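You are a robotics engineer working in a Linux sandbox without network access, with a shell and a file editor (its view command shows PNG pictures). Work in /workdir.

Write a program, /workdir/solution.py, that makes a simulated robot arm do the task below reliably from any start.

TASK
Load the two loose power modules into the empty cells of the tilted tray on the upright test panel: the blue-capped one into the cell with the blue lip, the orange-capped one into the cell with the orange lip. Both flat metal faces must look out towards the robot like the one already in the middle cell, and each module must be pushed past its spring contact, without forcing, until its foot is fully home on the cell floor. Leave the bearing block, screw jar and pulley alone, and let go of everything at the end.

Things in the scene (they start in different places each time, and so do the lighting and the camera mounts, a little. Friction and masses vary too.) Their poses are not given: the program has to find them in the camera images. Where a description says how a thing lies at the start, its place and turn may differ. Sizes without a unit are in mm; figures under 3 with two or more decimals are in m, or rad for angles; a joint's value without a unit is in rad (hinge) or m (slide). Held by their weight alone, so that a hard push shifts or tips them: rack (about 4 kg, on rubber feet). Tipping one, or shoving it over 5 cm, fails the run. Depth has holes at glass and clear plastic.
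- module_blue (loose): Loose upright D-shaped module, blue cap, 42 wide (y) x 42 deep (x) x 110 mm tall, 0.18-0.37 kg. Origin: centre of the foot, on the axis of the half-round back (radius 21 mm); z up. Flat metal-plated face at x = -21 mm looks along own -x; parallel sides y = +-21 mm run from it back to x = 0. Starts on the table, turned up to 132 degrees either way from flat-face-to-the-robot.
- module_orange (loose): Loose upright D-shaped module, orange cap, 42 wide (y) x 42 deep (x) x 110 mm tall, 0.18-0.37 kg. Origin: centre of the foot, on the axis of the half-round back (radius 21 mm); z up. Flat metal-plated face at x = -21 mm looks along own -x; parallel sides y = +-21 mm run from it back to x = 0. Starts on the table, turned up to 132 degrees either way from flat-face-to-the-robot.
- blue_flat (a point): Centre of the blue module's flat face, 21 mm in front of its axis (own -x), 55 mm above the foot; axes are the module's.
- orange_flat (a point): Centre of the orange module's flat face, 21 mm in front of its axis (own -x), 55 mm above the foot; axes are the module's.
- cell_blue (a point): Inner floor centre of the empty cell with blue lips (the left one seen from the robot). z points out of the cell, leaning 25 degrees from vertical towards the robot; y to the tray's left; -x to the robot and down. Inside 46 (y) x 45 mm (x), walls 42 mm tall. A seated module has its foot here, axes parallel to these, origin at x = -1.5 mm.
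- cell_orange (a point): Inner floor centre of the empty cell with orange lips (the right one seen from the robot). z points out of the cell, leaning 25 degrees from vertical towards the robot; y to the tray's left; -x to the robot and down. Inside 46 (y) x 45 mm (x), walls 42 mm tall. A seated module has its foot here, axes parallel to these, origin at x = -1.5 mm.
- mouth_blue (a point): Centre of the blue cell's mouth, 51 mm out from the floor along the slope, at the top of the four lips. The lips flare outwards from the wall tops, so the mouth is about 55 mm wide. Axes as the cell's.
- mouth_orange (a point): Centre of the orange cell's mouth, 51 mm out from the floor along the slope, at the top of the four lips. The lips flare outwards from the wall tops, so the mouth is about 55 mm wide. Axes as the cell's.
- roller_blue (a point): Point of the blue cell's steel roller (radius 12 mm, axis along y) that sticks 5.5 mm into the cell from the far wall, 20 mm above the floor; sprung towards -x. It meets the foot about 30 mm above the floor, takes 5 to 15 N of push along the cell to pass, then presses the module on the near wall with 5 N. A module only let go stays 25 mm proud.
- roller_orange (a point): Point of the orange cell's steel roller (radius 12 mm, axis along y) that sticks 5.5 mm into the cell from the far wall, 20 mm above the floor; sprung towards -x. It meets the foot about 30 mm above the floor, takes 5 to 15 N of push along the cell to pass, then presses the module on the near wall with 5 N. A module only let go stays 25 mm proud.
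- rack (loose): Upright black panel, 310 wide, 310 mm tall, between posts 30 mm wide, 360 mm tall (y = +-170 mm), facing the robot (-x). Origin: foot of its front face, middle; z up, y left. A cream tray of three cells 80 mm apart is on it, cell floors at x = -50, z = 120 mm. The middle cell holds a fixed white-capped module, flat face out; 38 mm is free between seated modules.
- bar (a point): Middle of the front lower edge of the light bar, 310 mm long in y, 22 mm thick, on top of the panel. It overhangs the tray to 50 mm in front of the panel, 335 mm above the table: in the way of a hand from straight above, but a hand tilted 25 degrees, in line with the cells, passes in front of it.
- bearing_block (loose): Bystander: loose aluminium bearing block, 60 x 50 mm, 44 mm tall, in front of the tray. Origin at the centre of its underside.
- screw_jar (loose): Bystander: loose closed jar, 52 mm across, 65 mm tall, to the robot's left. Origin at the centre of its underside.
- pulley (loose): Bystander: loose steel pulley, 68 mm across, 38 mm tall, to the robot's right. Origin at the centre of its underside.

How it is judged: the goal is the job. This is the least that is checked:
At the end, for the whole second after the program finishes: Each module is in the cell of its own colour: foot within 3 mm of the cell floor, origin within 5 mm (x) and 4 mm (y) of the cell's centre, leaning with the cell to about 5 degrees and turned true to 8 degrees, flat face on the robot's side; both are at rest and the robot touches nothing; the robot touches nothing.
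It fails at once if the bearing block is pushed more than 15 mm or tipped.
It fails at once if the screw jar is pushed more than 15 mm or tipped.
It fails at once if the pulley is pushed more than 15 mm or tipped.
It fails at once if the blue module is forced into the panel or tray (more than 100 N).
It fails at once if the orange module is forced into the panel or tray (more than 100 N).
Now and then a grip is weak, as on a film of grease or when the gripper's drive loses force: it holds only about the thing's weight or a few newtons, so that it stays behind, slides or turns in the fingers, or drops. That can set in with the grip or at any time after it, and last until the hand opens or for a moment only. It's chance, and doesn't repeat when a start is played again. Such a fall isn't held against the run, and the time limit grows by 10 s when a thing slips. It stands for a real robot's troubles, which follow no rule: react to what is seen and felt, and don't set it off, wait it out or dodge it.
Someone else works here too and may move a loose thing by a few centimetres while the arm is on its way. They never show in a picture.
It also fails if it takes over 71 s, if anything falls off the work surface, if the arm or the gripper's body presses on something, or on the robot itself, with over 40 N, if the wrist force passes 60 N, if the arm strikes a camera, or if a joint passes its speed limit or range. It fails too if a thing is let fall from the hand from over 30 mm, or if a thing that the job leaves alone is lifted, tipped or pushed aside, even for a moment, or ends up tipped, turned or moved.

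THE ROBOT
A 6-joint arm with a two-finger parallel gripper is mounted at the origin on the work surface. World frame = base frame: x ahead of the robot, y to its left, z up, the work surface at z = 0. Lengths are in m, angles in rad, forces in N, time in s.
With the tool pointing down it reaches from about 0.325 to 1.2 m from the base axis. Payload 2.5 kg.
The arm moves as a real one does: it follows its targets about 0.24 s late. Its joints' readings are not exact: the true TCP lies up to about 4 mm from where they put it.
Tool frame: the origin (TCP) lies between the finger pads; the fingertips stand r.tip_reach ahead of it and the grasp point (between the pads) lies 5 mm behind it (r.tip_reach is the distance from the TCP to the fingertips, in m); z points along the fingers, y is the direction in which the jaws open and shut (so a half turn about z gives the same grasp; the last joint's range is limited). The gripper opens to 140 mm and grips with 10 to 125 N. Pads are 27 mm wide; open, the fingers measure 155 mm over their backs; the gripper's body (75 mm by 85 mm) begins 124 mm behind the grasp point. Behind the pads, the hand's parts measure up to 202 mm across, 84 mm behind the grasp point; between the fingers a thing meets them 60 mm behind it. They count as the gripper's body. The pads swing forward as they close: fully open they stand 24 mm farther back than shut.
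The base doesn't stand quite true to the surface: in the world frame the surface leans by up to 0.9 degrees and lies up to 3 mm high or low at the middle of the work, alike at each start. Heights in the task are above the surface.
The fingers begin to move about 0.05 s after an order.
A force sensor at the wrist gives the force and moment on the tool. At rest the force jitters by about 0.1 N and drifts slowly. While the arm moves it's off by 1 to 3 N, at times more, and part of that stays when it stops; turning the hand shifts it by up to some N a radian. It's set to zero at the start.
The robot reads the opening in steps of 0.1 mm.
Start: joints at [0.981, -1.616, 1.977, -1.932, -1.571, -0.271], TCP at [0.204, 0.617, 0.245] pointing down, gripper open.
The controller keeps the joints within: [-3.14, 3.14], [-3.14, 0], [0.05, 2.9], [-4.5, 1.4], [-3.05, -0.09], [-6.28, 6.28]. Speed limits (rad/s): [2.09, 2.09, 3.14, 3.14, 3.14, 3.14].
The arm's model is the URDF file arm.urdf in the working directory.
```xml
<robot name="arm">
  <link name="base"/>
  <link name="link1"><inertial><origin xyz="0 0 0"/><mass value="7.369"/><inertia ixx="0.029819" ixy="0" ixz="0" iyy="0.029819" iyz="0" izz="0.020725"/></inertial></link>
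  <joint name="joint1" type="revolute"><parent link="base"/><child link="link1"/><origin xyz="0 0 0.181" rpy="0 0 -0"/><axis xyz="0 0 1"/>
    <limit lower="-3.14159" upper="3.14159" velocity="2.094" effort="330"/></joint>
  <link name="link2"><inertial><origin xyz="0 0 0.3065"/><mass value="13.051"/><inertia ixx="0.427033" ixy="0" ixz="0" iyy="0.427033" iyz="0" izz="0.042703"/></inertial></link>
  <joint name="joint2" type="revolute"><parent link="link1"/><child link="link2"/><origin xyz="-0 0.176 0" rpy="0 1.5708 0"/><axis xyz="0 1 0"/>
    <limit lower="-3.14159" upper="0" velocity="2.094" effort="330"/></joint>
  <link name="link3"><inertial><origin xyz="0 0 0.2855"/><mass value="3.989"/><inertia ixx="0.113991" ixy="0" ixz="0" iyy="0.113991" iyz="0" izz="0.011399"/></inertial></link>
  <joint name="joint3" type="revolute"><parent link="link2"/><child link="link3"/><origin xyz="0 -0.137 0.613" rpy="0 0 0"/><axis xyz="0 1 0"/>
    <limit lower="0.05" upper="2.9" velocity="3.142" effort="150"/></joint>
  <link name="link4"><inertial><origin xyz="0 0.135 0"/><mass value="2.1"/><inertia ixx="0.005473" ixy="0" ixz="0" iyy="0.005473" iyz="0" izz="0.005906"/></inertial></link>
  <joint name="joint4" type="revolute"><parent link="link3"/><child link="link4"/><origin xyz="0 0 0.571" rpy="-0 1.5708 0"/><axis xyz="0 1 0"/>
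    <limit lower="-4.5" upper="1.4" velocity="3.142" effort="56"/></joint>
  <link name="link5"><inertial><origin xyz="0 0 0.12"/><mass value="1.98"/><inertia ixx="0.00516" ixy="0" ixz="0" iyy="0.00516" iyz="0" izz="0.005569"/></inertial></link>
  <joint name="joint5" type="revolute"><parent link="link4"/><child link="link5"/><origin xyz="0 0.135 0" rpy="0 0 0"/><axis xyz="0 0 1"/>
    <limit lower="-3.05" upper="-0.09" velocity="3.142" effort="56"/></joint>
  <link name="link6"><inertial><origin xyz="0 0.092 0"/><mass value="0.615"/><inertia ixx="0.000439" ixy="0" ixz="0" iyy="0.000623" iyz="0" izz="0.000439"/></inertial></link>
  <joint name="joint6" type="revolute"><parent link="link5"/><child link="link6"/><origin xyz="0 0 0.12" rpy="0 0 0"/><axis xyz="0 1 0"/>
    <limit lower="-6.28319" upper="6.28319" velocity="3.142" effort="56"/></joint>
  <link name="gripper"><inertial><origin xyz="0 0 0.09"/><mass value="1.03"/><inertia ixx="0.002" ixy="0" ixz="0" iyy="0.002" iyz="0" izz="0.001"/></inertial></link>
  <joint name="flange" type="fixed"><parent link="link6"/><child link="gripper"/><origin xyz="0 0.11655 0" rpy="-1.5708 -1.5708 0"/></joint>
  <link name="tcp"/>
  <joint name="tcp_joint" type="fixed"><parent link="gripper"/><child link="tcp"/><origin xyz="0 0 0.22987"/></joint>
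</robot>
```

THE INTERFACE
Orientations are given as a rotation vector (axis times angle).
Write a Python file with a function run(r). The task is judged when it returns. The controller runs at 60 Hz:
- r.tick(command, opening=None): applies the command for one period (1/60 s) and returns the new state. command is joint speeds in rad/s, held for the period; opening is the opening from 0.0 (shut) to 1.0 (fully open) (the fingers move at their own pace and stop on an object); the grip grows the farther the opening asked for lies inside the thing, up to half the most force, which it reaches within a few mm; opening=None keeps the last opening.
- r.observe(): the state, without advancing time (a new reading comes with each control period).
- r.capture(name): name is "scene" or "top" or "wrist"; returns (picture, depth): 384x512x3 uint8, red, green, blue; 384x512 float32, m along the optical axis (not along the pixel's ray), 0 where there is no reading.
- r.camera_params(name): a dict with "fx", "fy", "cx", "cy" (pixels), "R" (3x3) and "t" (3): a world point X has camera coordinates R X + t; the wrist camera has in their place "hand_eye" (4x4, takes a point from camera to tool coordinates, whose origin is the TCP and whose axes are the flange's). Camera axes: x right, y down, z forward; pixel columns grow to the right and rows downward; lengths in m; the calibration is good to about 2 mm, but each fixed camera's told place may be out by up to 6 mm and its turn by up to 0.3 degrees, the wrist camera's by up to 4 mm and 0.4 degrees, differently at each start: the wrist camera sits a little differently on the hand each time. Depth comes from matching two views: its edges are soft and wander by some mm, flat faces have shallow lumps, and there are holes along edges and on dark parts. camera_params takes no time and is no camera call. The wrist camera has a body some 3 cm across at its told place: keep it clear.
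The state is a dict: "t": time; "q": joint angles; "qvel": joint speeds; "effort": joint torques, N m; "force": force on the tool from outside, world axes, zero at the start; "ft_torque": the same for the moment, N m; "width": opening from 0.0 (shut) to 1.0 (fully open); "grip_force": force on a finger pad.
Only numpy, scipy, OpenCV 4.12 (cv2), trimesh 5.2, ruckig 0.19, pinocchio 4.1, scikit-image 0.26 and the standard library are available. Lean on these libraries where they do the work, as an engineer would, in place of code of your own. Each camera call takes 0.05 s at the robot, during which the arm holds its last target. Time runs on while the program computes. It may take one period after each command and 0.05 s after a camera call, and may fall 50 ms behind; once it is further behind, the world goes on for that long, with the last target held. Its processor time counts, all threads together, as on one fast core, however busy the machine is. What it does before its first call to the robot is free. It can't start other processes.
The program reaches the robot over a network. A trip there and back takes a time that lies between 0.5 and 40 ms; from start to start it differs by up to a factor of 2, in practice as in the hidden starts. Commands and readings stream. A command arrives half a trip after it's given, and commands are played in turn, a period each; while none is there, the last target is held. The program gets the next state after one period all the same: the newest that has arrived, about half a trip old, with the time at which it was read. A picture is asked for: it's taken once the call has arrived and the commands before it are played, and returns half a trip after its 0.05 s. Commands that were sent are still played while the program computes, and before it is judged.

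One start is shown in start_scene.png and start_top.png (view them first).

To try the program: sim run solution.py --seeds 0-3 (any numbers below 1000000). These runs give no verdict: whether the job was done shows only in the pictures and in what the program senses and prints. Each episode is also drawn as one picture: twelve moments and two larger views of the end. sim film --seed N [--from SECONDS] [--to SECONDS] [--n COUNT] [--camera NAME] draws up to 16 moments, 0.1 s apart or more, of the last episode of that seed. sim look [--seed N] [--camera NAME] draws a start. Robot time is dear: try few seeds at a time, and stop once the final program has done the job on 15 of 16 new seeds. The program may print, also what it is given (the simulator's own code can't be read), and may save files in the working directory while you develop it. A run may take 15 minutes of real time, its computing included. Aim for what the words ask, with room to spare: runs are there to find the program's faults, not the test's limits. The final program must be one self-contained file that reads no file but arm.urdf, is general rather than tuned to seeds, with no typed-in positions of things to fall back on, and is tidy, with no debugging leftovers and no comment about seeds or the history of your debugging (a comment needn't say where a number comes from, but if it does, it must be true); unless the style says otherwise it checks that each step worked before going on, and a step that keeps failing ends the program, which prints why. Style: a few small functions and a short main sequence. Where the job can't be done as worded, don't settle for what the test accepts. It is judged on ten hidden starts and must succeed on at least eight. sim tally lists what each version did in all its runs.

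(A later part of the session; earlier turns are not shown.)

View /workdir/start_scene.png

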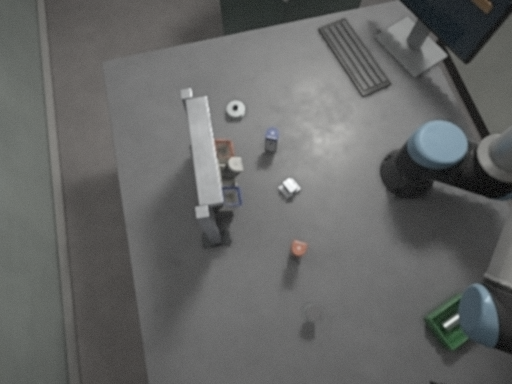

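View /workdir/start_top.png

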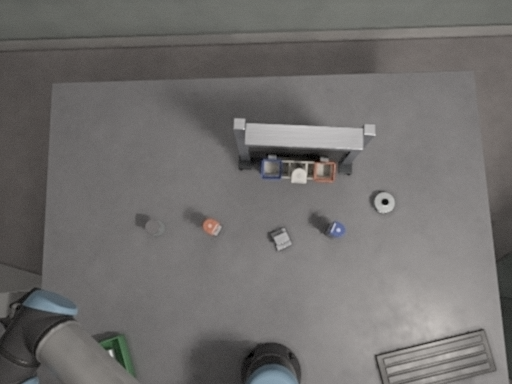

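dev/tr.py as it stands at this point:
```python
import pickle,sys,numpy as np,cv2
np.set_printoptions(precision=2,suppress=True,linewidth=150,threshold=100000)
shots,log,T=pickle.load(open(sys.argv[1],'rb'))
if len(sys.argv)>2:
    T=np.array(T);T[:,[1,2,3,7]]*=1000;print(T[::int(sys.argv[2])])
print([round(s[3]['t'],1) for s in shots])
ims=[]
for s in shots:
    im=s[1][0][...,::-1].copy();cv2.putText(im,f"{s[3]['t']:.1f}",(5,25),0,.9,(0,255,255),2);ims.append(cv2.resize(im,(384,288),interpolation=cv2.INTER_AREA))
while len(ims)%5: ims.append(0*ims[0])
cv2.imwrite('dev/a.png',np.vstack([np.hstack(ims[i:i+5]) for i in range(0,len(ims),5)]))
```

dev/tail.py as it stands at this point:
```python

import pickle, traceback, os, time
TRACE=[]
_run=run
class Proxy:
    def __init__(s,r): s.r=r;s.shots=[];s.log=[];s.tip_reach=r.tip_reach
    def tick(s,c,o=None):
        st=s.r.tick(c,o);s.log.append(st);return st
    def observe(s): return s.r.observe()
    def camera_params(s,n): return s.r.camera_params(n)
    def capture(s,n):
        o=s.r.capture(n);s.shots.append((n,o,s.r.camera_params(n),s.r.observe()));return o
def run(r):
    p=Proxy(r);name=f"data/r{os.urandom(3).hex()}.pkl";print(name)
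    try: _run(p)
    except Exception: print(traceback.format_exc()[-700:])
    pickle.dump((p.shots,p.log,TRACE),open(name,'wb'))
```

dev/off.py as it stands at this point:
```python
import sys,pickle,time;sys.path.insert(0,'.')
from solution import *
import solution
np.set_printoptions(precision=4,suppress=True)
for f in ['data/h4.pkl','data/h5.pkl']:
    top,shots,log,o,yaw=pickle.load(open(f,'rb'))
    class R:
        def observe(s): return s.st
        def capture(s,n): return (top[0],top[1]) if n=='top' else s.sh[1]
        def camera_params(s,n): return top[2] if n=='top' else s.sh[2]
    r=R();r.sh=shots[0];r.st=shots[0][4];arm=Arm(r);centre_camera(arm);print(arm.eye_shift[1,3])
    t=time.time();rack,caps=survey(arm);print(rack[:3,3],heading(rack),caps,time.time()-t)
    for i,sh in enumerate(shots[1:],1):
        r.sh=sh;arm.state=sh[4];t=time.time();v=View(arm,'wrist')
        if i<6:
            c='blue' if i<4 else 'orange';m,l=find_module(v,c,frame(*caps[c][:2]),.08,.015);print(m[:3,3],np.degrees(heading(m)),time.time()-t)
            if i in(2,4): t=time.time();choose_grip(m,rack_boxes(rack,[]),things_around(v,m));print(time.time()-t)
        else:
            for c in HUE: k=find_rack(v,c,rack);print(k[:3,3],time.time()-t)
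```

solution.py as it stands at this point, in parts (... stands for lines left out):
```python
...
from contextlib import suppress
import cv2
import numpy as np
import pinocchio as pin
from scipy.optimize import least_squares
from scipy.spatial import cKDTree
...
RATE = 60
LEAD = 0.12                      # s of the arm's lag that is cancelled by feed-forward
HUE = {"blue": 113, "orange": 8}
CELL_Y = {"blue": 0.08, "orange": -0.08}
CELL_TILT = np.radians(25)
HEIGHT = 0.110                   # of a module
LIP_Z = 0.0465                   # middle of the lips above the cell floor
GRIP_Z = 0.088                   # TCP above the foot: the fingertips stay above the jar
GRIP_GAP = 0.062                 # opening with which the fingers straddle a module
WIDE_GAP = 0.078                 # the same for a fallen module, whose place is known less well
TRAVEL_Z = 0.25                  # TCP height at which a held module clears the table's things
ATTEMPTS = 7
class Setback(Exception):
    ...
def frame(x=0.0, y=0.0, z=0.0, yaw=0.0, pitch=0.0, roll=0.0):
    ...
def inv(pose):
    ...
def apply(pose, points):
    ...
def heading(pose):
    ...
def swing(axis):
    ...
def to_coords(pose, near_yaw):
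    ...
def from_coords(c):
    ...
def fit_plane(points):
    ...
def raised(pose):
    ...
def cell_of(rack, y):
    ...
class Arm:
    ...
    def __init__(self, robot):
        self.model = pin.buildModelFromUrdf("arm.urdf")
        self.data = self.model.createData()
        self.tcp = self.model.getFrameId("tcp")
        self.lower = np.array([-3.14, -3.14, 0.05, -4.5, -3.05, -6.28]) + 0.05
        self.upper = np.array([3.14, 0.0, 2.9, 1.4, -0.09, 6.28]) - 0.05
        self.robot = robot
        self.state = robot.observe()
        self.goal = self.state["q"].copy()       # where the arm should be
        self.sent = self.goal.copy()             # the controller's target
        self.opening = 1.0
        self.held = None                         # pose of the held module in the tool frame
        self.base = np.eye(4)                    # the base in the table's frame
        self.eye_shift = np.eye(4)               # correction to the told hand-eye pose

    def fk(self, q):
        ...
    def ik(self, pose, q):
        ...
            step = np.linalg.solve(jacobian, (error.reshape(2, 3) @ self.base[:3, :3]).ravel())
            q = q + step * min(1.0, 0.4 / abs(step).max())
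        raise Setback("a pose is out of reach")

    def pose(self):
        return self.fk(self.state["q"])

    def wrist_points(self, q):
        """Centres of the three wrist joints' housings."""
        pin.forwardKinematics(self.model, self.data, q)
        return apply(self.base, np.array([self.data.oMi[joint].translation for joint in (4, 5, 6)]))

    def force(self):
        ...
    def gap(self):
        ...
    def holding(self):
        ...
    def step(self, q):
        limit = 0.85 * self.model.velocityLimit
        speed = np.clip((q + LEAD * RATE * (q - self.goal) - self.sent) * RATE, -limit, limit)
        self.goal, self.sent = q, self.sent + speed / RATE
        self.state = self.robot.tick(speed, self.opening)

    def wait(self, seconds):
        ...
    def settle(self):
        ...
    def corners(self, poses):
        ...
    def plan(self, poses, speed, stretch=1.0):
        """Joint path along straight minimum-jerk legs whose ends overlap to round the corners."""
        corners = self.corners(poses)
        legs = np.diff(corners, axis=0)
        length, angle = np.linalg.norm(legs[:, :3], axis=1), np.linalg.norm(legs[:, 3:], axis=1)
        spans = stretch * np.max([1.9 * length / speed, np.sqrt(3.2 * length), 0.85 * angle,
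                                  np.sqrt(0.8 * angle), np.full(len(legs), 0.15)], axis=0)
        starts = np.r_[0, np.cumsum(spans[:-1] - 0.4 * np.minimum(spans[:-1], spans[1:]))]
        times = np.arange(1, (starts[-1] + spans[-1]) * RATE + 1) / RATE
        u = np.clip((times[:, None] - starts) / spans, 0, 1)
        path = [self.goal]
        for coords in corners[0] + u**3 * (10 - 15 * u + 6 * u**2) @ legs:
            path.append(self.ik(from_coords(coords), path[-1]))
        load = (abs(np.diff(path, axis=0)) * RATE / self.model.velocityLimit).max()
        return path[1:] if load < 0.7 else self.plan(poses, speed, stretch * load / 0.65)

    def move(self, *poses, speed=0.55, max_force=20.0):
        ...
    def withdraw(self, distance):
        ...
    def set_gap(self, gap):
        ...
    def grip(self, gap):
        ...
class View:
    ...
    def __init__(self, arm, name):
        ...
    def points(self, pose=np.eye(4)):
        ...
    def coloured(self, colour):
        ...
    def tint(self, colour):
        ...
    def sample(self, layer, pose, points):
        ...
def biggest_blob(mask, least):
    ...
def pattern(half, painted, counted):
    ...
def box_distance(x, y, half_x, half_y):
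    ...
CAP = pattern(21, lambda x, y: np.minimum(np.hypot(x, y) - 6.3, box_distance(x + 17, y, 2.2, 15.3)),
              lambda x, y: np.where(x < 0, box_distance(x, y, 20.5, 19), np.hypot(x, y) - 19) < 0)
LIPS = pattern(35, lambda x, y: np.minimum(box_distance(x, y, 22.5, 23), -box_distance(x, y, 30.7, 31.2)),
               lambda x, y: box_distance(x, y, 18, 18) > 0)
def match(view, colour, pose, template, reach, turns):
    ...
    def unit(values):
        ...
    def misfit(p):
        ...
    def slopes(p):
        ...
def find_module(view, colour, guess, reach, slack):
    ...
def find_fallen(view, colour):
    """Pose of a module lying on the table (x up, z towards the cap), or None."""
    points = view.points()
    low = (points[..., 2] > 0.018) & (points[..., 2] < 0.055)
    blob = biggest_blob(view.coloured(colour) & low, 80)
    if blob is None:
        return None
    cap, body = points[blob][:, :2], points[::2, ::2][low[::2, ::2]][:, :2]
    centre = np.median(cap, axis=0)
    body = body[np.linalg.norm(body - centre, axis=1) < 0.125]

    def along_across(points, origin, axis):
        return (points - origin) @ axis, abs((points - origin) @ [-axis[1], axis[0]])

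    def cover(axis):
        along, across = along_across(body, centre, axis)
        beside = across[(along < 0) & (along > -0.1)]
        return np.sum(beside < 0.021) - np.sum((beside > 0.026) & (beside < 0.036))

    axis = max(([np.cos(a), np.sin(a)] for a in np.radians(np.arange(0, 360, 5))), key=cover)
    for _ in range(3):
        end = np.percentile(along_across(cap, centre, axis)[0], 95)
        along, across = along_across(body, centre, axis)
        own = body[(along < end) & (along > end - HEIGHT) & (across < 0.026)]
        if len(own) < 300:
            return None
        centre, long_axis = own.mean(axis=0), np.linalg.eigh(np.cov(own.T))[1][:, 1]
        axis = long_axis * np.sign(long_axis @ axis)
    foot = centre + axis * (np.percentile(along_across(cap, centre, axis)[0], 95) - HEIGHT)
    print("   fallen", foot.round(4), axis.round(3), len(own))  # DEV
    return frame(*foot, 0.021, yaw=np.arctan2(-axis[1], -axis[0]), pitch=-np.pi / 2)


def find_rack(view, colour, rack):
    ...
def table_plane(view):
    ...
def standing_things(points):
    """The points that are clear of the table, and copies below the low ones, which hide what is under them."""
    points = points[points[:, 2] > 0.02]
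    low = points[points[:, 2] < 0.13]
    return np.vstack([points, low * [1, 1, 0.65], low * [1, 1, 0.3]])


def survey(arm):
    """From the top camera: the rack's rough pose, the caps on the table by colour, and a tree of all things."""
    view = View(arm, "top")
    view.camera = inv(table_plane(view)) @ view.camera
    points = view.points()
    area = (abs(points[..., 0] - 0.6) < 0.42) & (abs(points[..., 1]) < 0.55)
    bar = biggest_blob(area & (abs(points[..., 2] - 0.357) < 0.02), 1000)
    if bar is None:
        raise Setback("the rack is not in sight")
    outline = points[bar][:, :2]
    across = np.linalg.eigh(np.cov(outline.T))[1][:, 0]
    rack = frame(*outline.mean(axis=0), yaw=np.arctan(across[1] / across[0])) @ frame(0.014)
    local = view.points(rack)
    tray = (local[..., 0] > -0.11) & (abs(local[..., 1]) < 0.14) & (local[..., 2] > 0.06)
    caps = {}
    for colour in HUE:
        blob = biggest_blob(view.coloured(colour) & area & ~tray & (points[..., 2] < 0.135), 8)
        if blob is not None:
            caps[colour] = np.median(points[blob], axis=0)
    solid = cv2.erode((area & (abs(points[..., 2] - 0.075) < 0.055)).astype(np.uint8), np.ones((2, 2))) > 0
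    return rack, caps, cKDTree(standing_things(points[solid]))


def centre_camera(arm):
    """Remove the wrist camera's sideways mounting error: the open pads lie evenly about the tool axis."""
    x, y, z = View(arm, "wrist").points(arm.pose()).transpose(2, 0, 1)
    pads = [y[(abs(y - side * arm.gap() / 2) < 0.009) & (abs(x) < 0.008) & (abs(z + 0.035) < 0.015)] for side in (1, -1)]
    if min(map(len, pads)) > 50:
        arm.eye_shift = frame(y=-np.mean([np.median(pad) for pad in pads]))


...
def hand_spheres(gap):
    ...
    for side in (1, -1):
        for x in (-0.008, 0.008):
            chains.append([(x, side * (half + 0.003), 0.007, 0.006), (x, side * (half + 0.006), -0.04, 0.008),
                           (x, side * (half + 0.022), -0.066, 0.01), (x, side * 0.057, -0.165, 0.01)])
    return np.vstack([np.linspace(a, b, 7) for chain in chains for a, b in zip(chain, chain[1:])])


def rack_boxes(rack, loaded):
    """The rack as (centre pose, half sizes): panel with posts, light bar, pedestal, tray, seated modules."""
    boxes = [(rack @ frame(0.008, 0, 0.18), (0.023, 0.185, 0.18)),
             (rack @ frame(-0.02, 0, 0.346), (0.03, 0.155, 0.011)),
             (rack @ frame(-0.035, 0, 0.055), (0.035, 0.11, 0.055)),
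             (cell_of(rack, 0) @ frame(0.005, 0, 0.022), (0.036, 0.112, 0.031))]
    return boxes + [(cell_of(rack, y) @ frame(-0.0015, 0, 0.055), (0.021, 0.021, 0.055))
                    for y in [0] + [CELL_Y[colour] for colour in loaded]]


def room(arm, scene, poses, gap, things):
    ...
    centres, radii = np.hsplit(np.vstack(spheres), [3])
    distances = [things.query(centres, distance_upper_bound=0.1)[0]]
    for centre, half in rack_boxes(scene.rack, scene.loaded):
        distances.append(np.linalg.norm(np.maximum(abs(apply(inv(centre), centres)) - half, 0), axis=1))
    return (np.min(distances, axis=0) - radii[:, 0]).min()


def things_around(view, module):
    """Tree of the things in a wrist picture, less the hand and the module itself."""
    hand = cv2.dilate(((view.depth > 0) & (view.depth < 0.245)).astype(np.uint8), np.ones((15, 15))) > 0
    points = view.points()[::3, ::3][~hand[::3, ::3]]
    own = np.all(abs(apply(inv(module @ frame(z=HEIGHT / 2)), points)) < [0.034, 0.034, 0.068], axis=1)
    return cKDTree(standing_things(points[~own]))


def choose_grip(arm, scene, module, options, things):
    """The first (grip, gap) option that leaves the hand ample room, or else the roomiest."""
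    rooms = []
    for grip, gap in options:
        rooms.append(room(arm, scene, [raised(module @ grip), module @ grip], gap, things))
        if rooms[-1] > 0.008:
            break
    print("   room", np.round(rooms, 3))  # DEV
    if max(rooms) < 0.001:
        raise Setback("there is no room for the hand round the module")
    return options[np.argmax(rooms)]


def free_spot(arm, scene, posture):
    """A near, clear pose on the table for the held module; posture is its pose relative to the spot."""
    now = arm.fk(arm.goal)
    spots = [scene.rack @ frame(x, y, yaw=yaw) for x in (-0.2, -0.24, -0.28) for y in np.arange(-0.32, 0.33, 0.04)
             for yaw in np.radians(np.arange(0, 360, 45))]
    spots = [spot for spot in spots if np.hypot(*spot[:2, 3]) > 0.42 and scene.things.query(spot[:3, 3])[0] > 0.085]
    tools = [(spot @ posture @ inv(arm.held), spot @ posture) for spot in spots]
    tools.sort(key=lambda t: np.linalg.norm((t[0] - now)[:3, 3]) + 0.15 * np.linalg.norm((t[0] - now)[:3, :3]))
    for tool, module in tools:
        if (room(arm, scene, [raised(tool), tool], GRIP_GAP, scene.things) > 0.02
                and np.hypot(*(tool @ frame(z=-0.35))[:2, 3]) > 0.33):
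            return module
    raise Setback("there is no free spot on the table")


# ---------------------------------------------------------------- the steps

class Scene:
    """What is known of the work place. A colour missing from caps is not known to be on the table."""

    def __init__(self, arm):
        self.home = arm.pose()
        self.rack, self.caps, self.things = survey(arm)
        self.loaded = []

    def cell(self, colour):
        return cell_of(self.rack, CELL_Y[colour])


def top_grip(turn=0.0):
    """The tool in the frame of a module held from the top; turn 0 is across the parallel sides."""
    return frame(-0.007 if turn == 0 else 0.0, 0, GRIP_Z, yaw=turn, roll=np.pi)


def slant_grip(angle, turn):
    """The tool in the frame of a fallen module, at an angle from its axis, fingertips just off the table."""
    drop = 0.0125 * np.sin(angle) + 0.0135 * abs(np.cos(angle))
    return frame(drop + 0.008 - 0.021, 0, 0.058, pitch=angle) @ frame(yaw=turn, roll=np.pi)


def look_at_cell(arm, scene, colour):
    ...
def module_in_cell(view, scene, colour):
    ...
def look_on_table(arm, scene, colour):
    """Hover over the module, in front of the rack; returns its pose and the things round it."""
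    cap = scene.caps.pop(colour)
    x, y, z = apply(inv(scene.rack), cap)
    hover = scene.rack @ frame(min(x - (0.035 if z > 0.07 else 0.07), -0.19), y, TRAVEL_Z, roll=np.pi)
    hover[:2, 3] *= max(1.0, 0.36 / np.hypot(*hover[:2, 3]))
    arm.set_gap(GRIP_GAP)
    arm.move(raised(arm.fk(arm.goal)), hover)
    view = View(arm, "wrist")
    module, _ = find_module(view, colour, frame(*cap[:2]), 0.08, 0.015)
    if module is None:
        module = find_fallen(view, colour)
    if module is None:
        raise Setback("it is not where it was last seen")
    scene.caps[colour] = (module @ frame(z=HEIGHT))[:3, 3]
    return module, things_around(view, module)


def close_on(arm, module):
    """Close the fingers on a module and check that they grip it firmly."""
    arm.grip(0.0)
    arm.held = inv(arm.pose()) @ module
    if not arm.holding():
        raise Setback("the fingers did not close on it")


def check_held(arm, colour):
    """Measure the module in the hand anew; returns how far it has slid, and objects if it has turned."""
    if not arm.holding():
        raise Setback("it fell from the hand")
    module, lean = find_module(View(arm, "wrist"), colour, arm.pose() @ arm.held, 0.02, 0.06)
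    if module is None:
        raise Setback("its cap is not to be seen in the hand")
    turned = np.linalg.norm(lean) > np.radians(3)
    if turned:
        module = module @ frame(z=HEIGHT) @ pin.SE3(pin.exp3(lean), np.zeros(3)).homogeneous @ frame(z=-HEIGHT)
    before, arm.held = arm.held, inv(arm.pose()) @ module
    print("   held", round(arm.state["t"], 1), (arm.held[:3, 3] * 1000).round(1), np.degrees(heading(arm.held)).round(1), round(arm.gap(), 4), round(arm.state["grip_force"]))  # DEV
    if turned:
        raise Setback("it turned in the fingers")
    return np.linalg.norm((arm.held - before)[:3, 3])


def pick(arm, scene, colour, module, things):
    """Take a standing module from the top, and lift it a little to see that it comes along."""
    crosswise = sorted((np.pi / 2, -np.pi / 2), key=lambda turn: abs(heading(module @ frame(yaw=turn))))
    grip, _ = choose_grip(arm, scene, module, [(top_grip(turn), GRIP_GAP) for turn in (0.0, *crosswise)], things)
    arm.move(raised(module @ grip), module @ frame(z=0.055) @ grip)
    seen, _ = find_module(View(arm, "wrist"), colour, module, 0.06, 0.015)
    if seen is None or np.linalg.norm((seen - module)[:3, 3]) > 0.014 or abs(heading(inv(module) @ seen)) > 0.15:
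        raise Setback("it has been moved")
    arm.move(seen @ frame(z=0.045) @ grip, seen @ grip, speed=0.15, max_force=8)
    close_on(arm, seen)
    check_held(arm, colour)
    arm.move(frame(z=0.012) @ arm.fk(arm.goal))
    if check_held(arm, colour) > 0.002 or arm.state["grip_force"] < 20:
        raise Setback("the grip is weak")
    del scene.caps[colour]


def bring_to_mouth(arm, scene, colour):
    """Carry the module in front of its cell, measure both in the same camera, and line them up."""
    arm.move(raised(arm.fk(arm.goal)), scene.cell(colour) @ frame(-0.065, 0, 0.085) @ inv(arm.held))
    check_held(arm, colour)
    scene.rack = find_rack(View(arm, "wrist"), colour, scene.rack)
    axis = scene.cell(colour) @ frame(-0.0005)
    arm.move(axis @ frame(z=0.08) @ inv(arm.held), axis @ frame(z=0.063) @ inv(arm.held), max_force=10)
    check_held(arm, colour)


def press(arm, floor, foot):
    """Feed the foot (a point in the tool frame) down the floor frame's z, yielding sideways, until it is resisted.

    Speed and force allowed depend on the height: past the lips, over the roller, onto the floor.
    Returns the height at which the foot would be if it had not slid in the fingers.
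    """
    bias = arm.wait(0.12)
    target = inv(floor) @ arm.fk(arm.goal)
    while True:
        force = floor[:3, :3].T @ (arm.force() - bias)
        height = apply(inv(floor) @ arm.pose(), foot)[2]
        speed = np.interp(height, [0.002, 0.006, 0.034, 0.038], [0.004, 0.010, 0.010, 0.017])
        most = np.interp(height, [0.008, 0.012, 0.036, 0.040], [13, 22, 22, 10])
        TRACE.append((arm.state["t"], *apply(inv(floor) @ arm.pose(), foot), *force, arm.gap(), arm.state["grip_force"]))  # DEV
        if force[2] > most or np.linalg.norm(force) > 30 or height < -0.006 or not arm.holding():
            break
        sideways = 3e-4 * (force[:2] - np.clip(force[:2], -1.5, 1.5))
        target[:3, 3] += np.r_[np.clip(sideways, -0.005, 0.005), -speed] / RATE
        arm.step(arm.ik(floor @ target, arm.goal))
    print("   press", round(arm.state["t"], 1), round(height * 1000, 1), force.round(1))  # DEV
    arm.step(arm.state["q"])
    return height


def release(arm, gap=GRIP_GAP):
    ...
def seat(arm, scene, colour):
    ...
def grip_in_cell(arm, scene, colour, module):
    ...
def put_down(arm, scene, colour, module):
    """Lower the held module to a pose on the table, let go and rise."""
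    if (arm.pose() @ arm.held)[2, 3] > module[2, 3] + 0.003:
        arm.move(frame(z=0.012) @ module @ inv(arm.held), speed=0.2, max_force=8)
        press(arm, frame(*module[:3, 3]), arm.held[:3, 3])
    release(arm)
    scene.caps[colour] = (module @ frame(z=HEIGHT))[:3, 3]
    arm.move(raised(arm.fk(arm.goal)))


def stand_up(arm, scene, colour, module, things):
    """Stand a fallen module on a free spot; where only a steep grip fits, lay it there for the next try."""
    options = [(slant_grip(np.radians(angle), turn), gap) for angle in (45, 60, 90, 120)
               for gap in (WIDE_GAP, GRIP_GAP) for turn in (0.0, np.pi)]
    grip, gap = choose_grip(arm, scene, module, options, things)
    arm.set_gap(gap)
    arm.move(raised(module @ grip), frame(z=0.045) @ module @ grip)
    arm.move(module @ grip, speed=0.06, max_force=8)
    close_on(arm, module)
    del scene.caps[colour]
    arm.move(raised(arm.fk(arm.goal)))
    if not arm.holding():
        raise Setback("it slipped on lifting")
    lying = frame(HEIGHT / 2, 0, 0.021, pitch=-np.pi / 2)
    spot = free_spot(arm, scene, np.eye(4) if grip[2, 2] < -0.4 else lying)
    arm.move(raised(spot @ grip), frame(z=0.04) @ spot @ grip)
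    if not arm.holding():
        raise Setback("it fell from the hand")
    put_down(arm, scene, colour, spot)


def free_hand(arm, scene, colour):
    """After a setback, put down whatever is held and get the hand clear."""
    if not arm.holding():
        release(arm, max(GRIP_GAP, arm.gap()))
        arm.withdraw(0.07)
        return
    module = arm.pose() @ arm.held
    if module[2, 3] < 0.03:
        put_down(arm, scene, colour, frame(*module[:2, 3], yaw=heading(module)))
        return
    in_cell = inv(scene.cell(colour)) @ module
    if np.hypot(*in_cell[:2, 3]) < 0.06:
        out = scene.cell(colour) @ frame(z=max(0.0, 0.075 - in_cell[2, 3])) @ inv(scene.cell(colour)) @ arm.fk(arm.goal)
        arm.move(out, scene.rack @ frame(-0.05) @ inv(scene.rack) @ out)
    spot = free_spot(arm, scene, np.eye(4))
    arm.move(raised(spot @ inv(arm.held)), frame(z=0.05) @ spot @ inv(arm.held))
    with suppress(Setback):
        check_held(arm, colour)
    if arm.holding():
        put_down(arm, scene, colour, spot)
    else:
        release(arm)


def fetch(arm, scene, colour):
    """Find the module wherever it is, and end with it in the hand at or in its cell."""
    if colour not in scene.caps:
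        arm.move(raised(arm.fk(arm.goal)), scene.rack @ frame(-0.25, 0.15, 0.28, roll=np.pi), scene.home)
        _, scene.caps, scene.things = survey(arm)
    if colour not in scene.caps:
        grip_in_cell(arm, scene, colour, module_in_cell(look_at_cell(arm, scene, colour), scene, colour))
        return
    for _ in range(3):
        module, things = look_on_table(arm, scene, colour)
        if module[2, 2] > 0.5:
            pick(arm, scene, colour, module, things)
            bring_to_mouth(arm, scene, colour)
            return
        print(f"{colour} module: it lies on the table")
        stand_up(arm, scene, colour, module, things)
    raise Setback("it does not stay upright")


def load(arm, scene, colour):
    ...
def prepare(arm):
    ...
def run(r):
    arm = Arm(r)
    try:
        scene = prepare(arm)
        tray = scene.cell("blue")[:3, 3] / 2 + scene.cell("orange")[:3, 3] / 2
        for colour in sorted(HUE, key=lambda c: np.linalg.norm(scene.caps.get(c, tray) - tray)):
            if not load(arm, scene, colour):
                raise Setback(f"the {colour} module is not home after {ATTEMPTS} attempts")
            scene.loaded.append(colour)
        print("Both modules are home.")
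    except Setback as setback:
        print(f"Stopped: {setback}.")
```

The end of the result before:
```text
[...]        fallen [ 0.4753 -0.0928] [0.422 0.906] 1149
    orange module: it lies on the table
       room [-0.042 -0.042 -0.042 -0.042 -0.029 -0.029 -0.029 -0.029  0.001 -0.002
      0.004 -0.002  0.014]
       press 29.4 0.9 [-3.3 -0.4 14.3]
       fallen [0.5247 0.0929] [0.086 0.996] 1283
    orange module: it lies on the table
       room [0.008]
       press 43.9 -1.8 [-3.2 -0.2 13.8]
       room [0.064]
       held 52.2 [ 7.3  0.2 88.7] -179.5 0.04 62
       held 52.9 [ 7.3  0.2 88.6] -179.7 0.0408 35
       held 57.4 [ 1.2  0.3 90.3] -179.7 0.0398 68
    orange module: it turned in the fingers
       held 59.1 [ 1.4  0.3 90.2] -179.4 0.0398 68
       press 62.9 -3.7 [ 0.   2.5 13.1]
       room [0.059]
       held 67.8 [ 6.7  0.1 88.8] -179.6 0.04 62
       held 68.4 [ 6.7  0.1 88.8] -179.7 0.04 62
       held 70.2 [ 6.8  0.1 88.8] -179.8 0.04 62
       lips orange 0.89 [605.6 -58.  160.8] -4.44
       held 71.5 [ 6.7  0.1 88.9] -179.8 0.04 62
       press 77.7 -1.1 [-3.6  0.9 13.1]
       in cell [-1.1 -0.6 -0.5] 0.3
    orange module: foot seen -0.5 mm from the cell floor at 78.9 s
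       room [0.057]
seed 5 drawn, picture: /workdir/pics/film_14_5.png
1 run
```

```bash
cd /workdir; python3 dev/tr.py data/r7c6383.pkl
```

View /workdir/dev/a.png

View /workdir/pics/film_13_4.png

```text
Traceback (most recent call last):
  File "/workdir/dev/tr.py", line 3, in <module>
    shots,log,T=pickle.load(open(sys.argv[1],'rb'))
                            ~~~~^^^^^^^^^^^^^^^^^^
FileNotFoundError: [Errno 2] No such file or directory: 'data/r7c6383.pkl'
```

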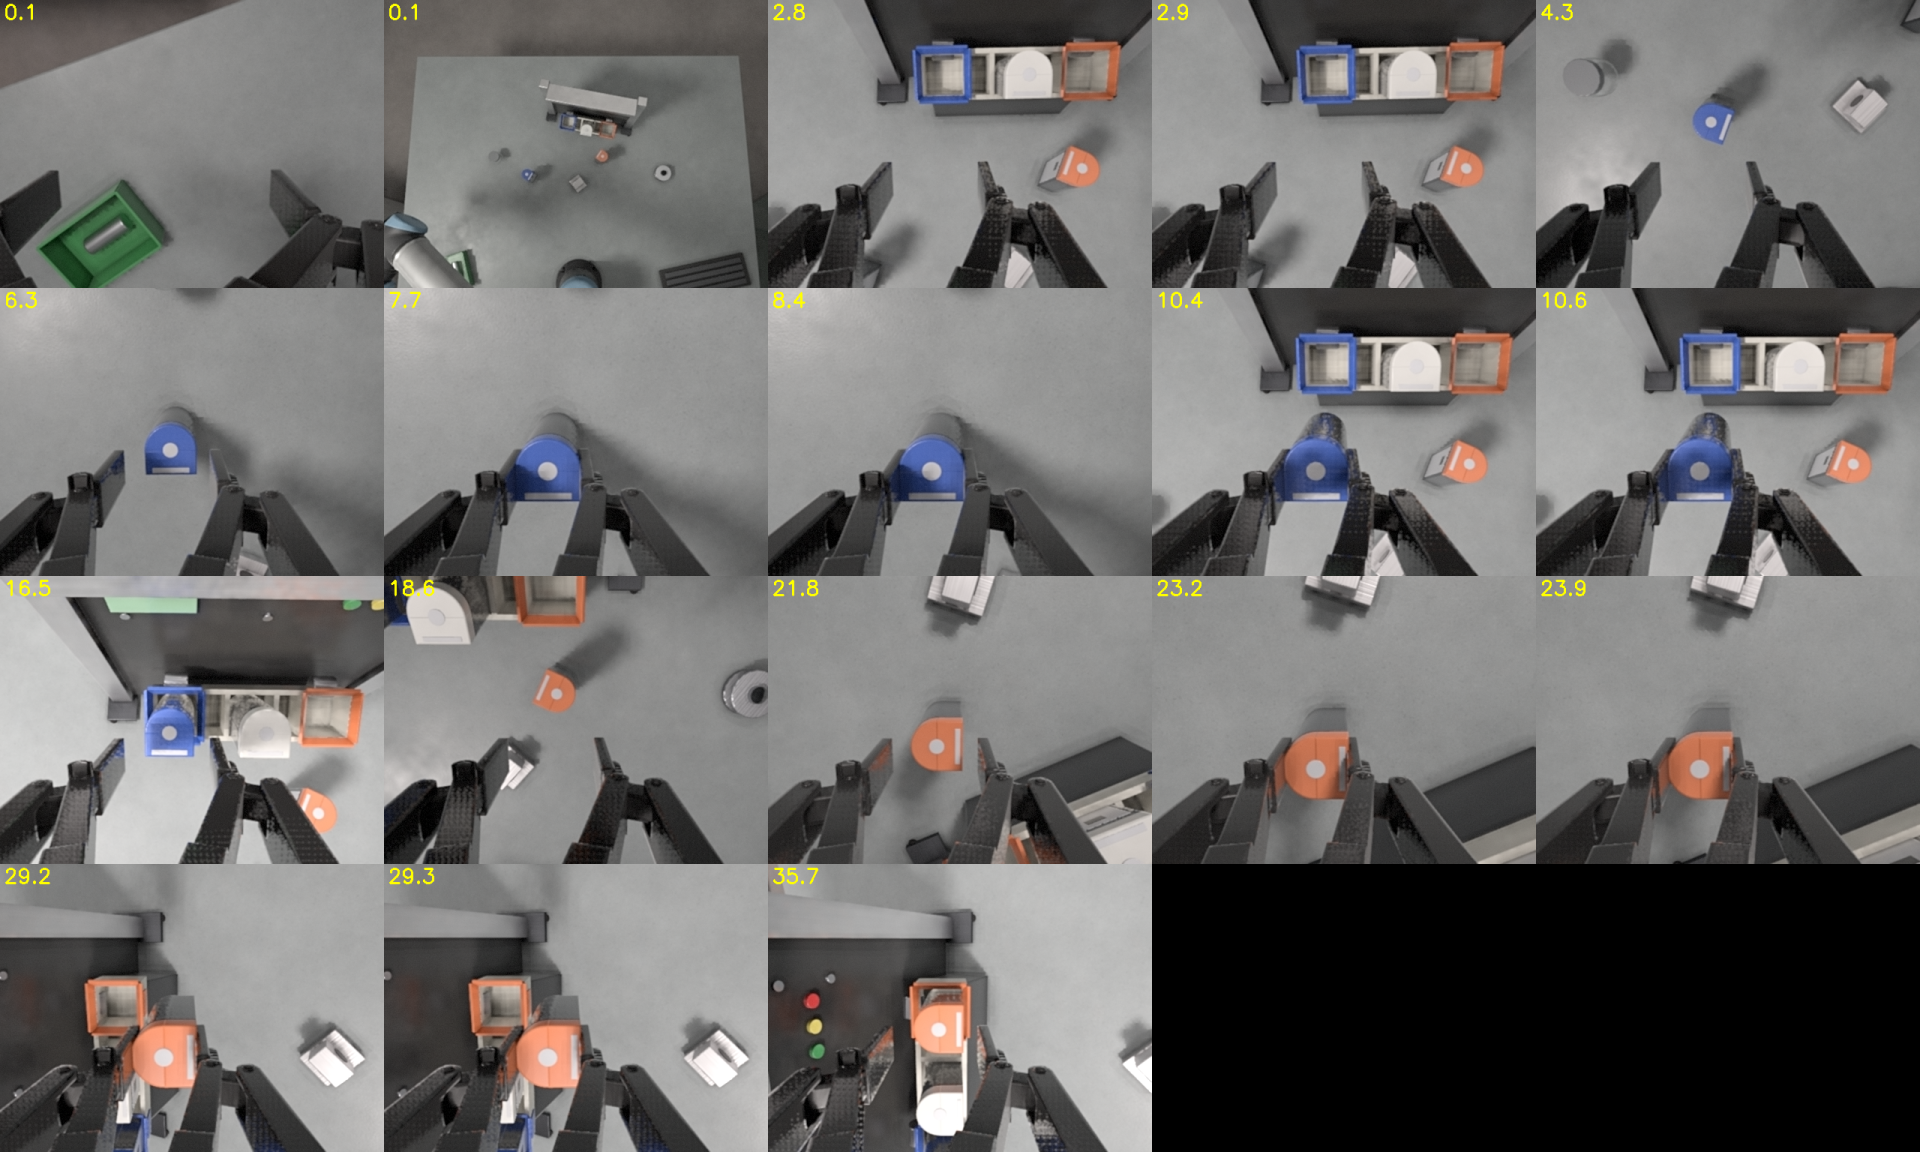

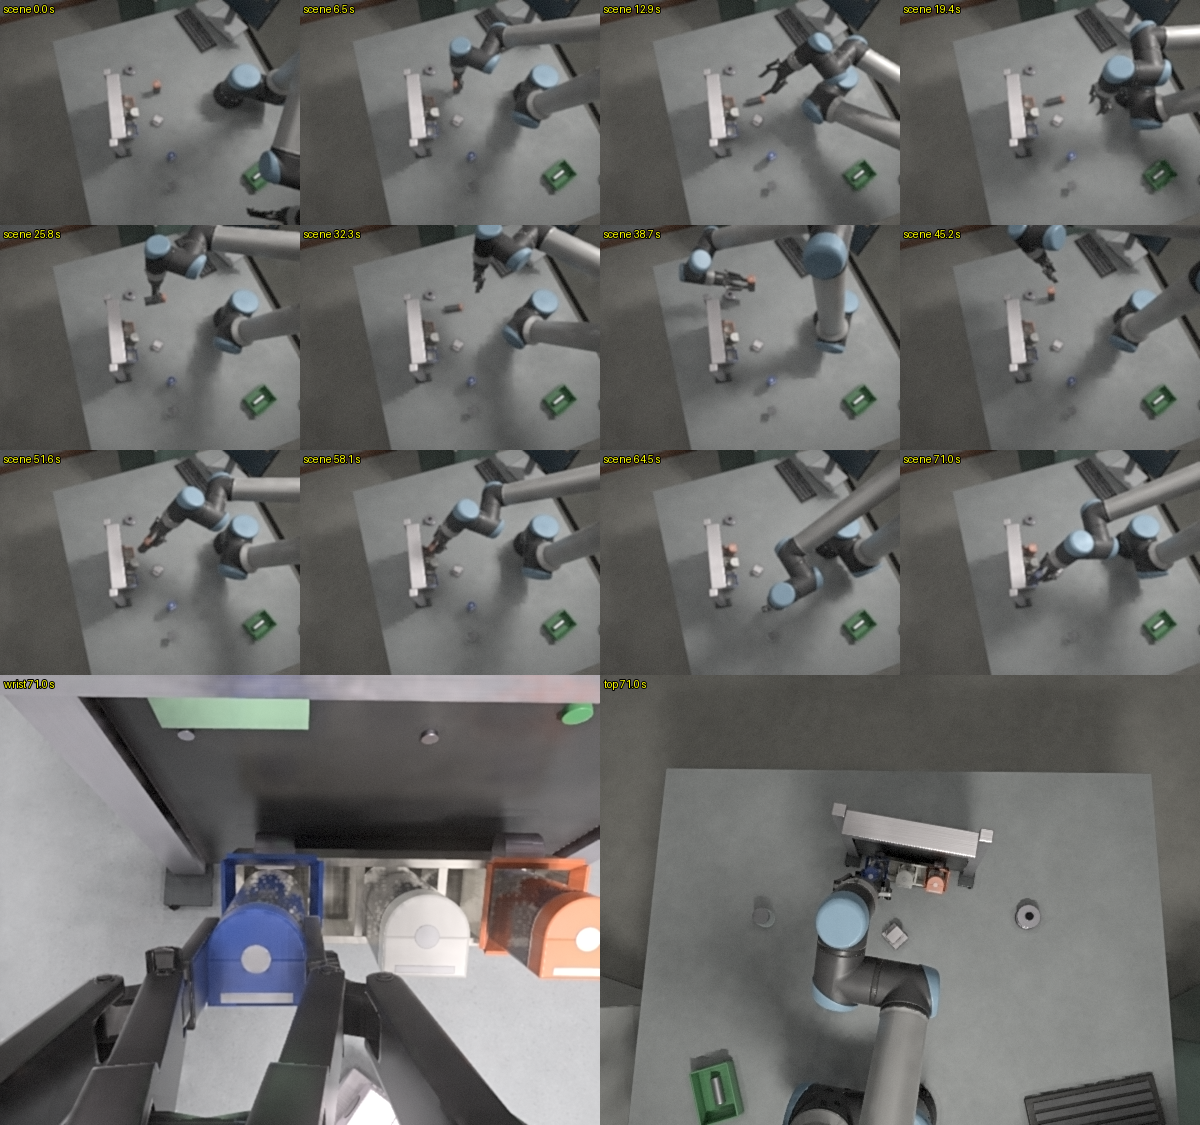

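```bash
cd /workdir; python3 - <<'E'
s=open('solution.py').read()
def rep(a,b):
    global s
    assert s.count(a)==1,a
    s=s.replace(a,b)
def between(a,b,new):
    global s
    i=s.index(a);j=s.index(b,i) if b else len(s)
    s=s[:i]+new+s[j:]
between('        self.lower =','        self.robot','''        self.lower = np.array([-3.1, -3.1, 0.1, -4.45, -2.6, -6.2])   # joint 5: keeps the camera off the forearm
        self.upper = np.array([3.1, -0.05, 2.85, 1.35, -0.25, 6.2])
''')
between('    def wrist_points','    def force','''    def arm_points(self, q):
        """Points along the outer forearm and in the three wrist housings."""
        pin.forwardKinematics(self.model, self.data, q)
        elbow, *wrist = (self.data.oMi[joint].translation for joint in (3, 4, 5, 6))
        return apply(self.base, np.vstack([np.linspace(elbow, wrist[0], 8)[4:], wrist[1:]]))

''')
rep("limit = 0.85 *","limit = 0.92 *")
rep("0.85 * angle","0.78 * angle")
rep("load < 0.7 else self.plan(poses, speed, stretch * load / 0.65)","load < 0.8 else self.plan(poses, speed, stretch * load / 0.77)")
between('def survey(','def centre_camera','''def fixed_view(arm, name):
    """A fixed camera's view, levelled on the table."""
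    view = View(arm, name)
    view.camera = inv(table_plane(view)) @ view.camera
    return view


def work_area(points):
    return (abs(points[..., 0] - 0.6) < 0.42) & (abs(points[..., 1]) < 0.55)


def find_bar(view):
    """The rack's rough pose, from the top of its light bar."""
    points = view.points()
    bar = biggest_blob(work_area(points) & (abs(points[..., 2] - 0.357) < 0.02), 1000)
    if bar is None:
        raise Setback("the rack is not in sight")
    outline = points[bar][:, :2]
    across = np.linalg.eigh(np.cov(outline.T))[1][:, 0]
    return frame(*outline.mean(axis=0), yaw=np.arctan(across[1] / across[0])) @ frame(0.014)


def spot_cap(view, colour, rack):
    """The rough place of a cap on the table, upright or not, or None."""
    points, local = view.points(), view.points(rack)
    tray = (local[..., 0] > -0.11) & (abs(local[..., 1]) < 0.14) & (local[..., 2] > 0.06)
    candidates = view.coloured(colour) & work_area(points) & ~tray & (abs(points[..., 2] - 0.07) < 0.06)
    blob = biggest_blob(candidates, 10 / np.nanmedian(view.seen[::8, ::8, 2]) ** 2 + 4)
    return None if blob is None else np.median(points[blob], axis=0)


def things_on_table(view):
    points = view.points()
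    solid = work_area(points) & (abs(points[..., 2] - 0.075) < 0.055)
    return standing_things(points[cv2.erode(solid.astype(np.uint8), np.ones((2, 2))) > 0])


''')
between('def rack_boxes','def things_around','''def fixtures(scene):
    """Boxes as (centre pose, half sizes): robot base, panel with posts, light bar, pedestal, tray, seated modules."""
    rack = scene.rack
    boxes = [(frame(z=0.13), (0.085, 0.085, 0.13)),
             (rack @ frame(0.008, 0, 0.18), (0.023, 0.185, 0.18)),
             (rack @ frame(-0.02, 0, 0.346), (0.03, 0.155, 0.011)),
             (rack @ frame(-0.035, 0, 0.055), (0.035, 0.11, 0.055)),
             (cell_of(rack, 0) @ frame(0.005, 0, 0.022), (0.036, 0.112, 0.031))]
    return boxes + [(cell_of(rack, y) @ frame(-0.0015, 0, 0.055), (0.021, 0.021, 0.055))
                    for y in [0] + [CELL_Y[colour] for colour in scene.loaded]]


def room(arm, scene, pose, gap, things):
    """Least distance from hand and arm to the fixtures and a tree of points, going over and down to the pose."""
    corners, hand, q, spheres = arm.corners([raised(pose), pose]), hand_spheres(gap), arm.goal, []
    for coords in np.vstack([np.linspace(a, b, 9)[1:] for a, b in zip(corners, corners[1:])]):
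        tool = from_coords(coords)
        try:
            q = arm.ik(tool, q)
        except Setback:
            return -np.inf
        spheres += [np.c_[apply(tool, hand[:, :3]), hand[:, 3]], np.c_[arm.arm_points(q), np.full(6, 0.075)]]
    centres, radii = np.hsplit(np.vstack(spheres), [3])
    above_table = np.where(radii[:, 0] > 0.02, centres[:, 2], np.inf)
    distances = [above_table, things.query(centres, distance_upper_bound=0.11)[0]]
    for centre, half in fixtures(scene):
        distances.append(np.linalg.norm(np.maximum(abs(apply(inv(centre), centres)) - half, 0), axis=1))
    return (np.min(distances, axis=0) - radii[:, 0]).min()


''')
rep("[raised(module @ grip), module @ grip], gap, things))","module @ grip, gap, things))")
between('def free_spot','# ------','''def free_spot(arm, scene, posture, next_grip):
    """A near, clear pose on the table for the held module, with room to take it again by the next grip."""
    now, things = arm.fk(arm.goal), cKDTree(scene.things)
    spots = [scene.rack @ frame(x, y) for x in (-0.2, -0.24, -0.28) for y in np.arange(-0.36, 0.37, 0.04)]
    modules = [spot @ frame(yaw=yaw) @ posture for spot in spots
               if np.hypot(*spot[:2, 3]) > 0.42 and things.query(spot[:3, 3])[0] > 0.085
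               for yaw in np.radians(np.arange(0, 360, 30))]

    def effort(module):
        change = (module @ inv(arm.held) - now)[:3]
        return np.linalg.norm(change[:, 3]) + 0.15 * np.linalg.norm(change[:, :3])

    for module in sorted(modules, key=effort):
        if all(room(arm, scene, module @ grip, WIDE_GAP, things) > 0.02 for grip in (inv(arm.held), next_grip)):
            return module
    raise Setback("there is no free spot on the table")


''')
between('class Scene','def top_grip','''class Scene:
    """What is known of the work place. A colour whose cap is None is not known to be on the table."""

    def __init__(self, arm):
        view = fixed_view(arm, "top")
        self.home = arm.pose()
        self.rack = find_bar(view)
        self.caps = {colour: spot_cap(view, colour, self.rack) for colour in HUE}
        self.things = things_on_table(view)
        self.loaded = []

    def cell(self, colour):
        return cell_of(self.rack, CELL_Y[colour])


''')
s=s.replace("del scene.caps[colour]","scene.caps[colour] = None")
rep("cap = scene.caps.pop(colour)","cap, scene.caps[colour] = scene.caps[colour], None")
rep("0.021, 0, 0.058, pitch","0.021, 0, 0.07, pitch")
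between('def check_held','def pick','''def check_held(arm, colour):
    """Measure the module in the hand anew; returns how far it has slid and turned since the last time."""
    if not arm.holding():
        raise Setback("it fell from the hand")
    module, lean = find_module(View(arm, "wrist"), colour, arm.pose() @ arm.held, 0.02, 0.06)
    if module is None:
        raise Setback("its cap is not to be seen in the hand")
    turn = np.linalg.norm(lean)
    if turn > np.radians(1.5):
        module = module @ frame(z=HEIGHT) @ frame(pitch=lean[1], roll=lean[0]) @ frame(z=-HEIGHT)
    before, arm.held = arm.held, inv(arm.pose()) @ module
    print("   held", round(arm.state["t"], 1), (arm.held[:3, 3] * 1000).round(1), np.degrees(lean[:2]).round(1), round(arm.gap(), 4), round(arm.state["grip_force"]))  # DEV
    return np.linalg.norm((arm.held - before)[:3, 3]), turn


''')
rep('''check_held(arm, colour) > 0.002 or arm.state["grip_force"] < 20''','''check_held(arm, colour)[0] > 0.004 or arm.state["grip_force"] < 45''')
between('def bring_to_mouth','def press','''def bring_to_mouth(arm, scene, colour):
    """Carry the module in front of its cell, measure both in the same camera, and line them up."""
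    arm.move(raised(arm.fk(arm.goal)), scene.cell(colour) @ frame(-0.065, 0, 0.085) @ inv(arm.held))
    if check_held(arm, colour)[1] > np.radians(10):
        raise Setback("it turned in the fingers")
    scene.rack = find_rack(View(arm, "wrist"), colour, scene.rack)
    axis = scene.cell(colour) @ frame(-0.0005)
    arm.move(axis @ frame(z=0.08) @ inv(arm.held), axis @ frame(z=0.063) @ inv(arm.held), max_force=10)
    if check_held(arm, colour)[1] > np.radians(2.5):
        raise Setback("it is turning in the fingers")


''')
rep("[0.002, 0.006, 0.034, 0.038], [0.004, 0.010, 0.010, 0.017]","[0.003, 0.009, 0.034, 0.038], [0.005, 0.016, 0.016, 0.022]")
rep('''    scene.caps[colour] = (module @ frame(z=HEIGHT))[:3, 3]
    arm.move(raised(arm.fk(arm.goal)))
''','''    scene.caps[colour] = (module @ frame(z=HEIGHT))[:3, 3]
''')
rep("let go and rise.","and let go.")
rep("pose on the table, and let go","pose on the table and let go")
rep("for angle in (45, 60, 90, 120)","for angle in (45, 60, 72, 90, 120)")
between('    lying = frame(HEIGHT','    arm.move(raised(spot @ grip)','''    if -grip[2, 2] > 0.2:
        spot = free_spot(arm, scene, np.eye(4), top_grip())
    else:
        spot = free_spot(arm, scene, frame(HEIGHT / 2, 0, 0.021, pitch=-np.pi / 2), options[0][0])
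''')
rep("free_spot(arm, scene, np.eye(4))","free_spot(arm, scene, np.eye(4), top_grip())")
between('def fetch','    for _ in range(3):\n        module, things','''def search(arm, scene, colour):
    """Look for a lost module with every camera, if need be after moving the arm out of their way."""
    for name in ("wrist", "top", "scene"):
        view = View(arm, name) if name == "wrist" else fixed_view(arm, name)
        cap = spot_cap(view, colour, scene.rack)
        if cap is not None:
            print("   found", name, cap.round(3), arm.state["t"])  # DEV
            return cap
    arm.move(raised(arm.fk(arm.goal)), scene.rack @ frame(-0.25, 0.15, 0.28, roll=np.pi), scene.home)
    view = fixed_view(arm, "top")
    scene.things = things_on_table(view)
    return spot_cap(view, colour, scene.rack)


def fetch(arm, scene, colour):
    """Find the module wherever it is, and end with it in the hand at or in its cell."""
    if scene.caps[colour] is None:
        scene.caps[colour] = search(arm, scene, colour)
    if scene.caps[colour] is None:
        grip_in_cell(arm, scene, colour, module_in_cell(look_at_cell(arm, scene, colour), scene, colour))
        return
''')
rep('''    return module, things_around(view, module)''','''    things = things_around(view, module)
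    scene.things = np.vstack([scene.things, things.data[::4]])
    return module, things''')
between('        tray = scene.cell("blue")','            if not load','''        for colour in sorted(HUE, key=scene.distance_to_tray):
''')
rep('''        return cell_of(self.rack, CELL_Y[colour])
''','''        return cell_of(self.rack, CELL_Y[colour])

    def distance_to_tray(self, colour):
        cap = self.caps[colour]
        return np.inf if cap is None else np.linalg.norm(cap - cell_of(self.rack, 0)[:3, 3])
''')
open('solution.py','w').write(s)
t=open('dev/tail.py').read()
t=t.replace("st=s.r.tick(c,o);s.log.append(st);return st","st=s.r.tick(c,o);s.log.append(st)\n        if st['t']>69 and not hasattr(s,'d'): s.d=1;pickle.dump((s.shots,s.log,TRACE),open(s.name,'wb'))\n        return st").replace(";print(name)",";print(name);p.name=name")
open('dev/tail.py','w').write(t)
E
cat > dev/plan.py <<'E'
import sys,pickle,time,io,contextlib;sys.path.insert(0,'.')
from solution import *
import solution as S
S.TRACE=[]
rng=np.random.default_rng(0)
res=[]
for f in ['data/h4.pkl','data/h5.pkl']:
    top,shots,log,o,yaw=pickle.load(open(f,'rb'))
    class R:
        t=0
        def observe(s): return shots[0][4]
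        def capture(s,n): return (top[0],top[1])
        def camera_params(s,n): return top[2]
        def tick(s,v,o):
            s.t+=1/60;s.h=(s.h+[arm.goal])[-12:]
            return dict(t=s.t,q=s.h[0],force=np.zeros(3),width=max(o,.286),grip_force=62)
    n=0
    while n<25:
        r=R();r.h=[shots[0][4]['q']];arm=Arm(r);sc=Scene(arm)
        sc.things=sc.things[np.linalg.norm(sc.things[:,:2]-sc.caps['blue'][:2],axis=1)>.05]
        x,y,a=rng.uniform(-.28,-.14),rng.uniform(-.22,.22),rng.uniform(-np.pi,np.pi)
        m=sc.rack@frame(x,y,yaw=a)@frame(HEIGHT/2,0,.021,pitch=-np.pi/2)
        tr=cKDTree(sc.things)
        if min(tr.query((m@frame(z=z))[:3,3])[0] for z in(0.01,.055,.1))<.03: continue
        n+=1;out=f'{x:.2f} {y:.2f} {np.degrees(a):5.0f} '
        try:
          for k in range(3):
            cap=(m@frame(z=HEIGHT))[:3,3];cx,cy,_=apply(inv(sc.rack),cap)
            h=sc.rack@frame(min(cx-.07,-.19),cy,.25,roll=np.pi);h[:2,3]*=max(1,.36/np.hypot(*h[:2,3]))
            arm.move(raised(arm.fk(arm.goal)),h)
            if k==0: t0=r.t;c0=time.process_time()
            if m[2,2]>.5: break
            got=[];pd=S.put_down
            S.put_down=lambda a_,s_,c_,sp:(got.append((sp,a_.held)),pd(a_,s_,c_,sp))
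            try:
              with contextlib.redirect_stdout(io.StringIO()): stand_up(arm,sc,'blue',m,tr)
            finally: S.put_down=pd
            m=got[0][0];out+=f' b{np.degrees(np.arccos(-got[0][1][2,2])):.0f}'
          print(out,f't={r.t-t0:.1f} cpu={time.process_time()-c0:.1f}')
        except Setback as e: print(out,'FAIL',e)
E
python3 dev/plan.py
```

```text
-0.28 0.14   149  b72 t=13.6 cpu=0.1
-0.20 0.10    16  b72 t=11.5 cpu=0.1
-0.15 0.14  -179  b120 b45 t=27.7 cpu=0.3
-0.16 -0.21    83  b90 b45 t=24.2 cpu=0.2
-0.26 0.16    15  b90 b45 t=21.5 cpu=0.3
-0.26 0.08    53  b60 t=13.7 cpu=0.1
-0.14 0.08    54  b45 t=12.3 cpu=0.2
-0.21 0.17   156  b90 b45 t=26.6 cpu=0.4
-0.23 0.03   -64  b45 t=13.4 cpu=0.1
-0.27 0.15   103  b45 t=13.1 cpu=0.1
-0.25 0.17  -159  b72 t=14.6 cpu=0.1
-0.23 -0.15   -18  b90 b45 t=24.1 cpu=0.3
-0.25 0.19   -49  b45 t=12.6 cpu=0.1
-0.27 0.06   154  b72 t=13.9 cpu=0.1
-0.22 0.20    -0  b72 t=11.4 cpu=0.2
-0.22 0.05   178  b90 b45 t=28.5 cpu=0.5
-0.22 0.10    76  b45 t=13.2 cpu=0.1
-0.15 -0.17    82  b72 t=13.3 cpu=0.2
-0.15 0.21  -175  b90 b45 t=27.4 cpu=0.4
-0.16 0.21   165  b90 b45 t=28.1 cpu=0.5
-0.26 0.21   140  b72 t=13.4 cpu=0.1
-0.17 0.19   -84  b45 t=12.7 cpu=0.1
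-0.27 0.10    41  b72 t=12.9 cpu=0.1
-0.28 0.10  -174  b72 t=14.6 cpu=0.1
-0.17 0.01   154  FAIL there is no room for the hand round the module
-0.27 0.15  -156  b60 t=15.4 cpu=0.1
-0.17 0.03   -76  b45 t=12.7 cpu=0.1
-0.22 0.14    46  b60 t=11.4 cpu=0.1
-0.20 0.15  -128  b60 t=12.7 cpu=0.1
-0.22 0.18  -164  b90 b45 t=25.9 cpu=0.3
-0.28 -0.06  -152  FAIL there is no room for the hand round the module
-0.21 0.21    99  b60 t=12.5 cpu=0.1
-0.24 -0.10   131  b120 b45 t=23.7 cpu=0.2
-0.16 0.00   -56  b45 t=11.8 cpu=0.1
-0.16 0.14    60  b45 t=12.1 cpu=0.1
-0.15 0.19    89  b90 b45 t=23.7 cpu=0.2
-0.19 0.09  -120  b90 b45 t=25.2 cpu=0.2
-0.22 0.18    22  b60 t=11.3 cpu=0.1
-0.21 -0.18   173  b90 b45 t=29.2 cpu=0.2
-0.20 -0.22    98  b45 t=12.2 cpu=0.1
-0.14 0.04   -65  b45 t=12.0 cpu=0.1
-0.20 0.04   166  b90 b45 t=26.7 cpu=0.4
-0.18 -0.18   -38  b90 b45 t=22.1 cpu=0.2
-0.16 -0.01   149  FAIL there is no room for the hand round the module
-0.17 0.18  -134  b72 t=13.8 cpu=0.2
-0.27 -0.19   133  b45 t=13.0 cpu=0.1
-0.19 -0.00  -121  b90 b45 t=25.3 cpu=0.2
-0.22 0.00   104  b60 t=12.7 cpu=0.1
-0.17 -0.00   176  b120 b45 t=24.3 cpu=0.6
-0.25 0.20   108  b45 t=13.2 cpu=0.1
```

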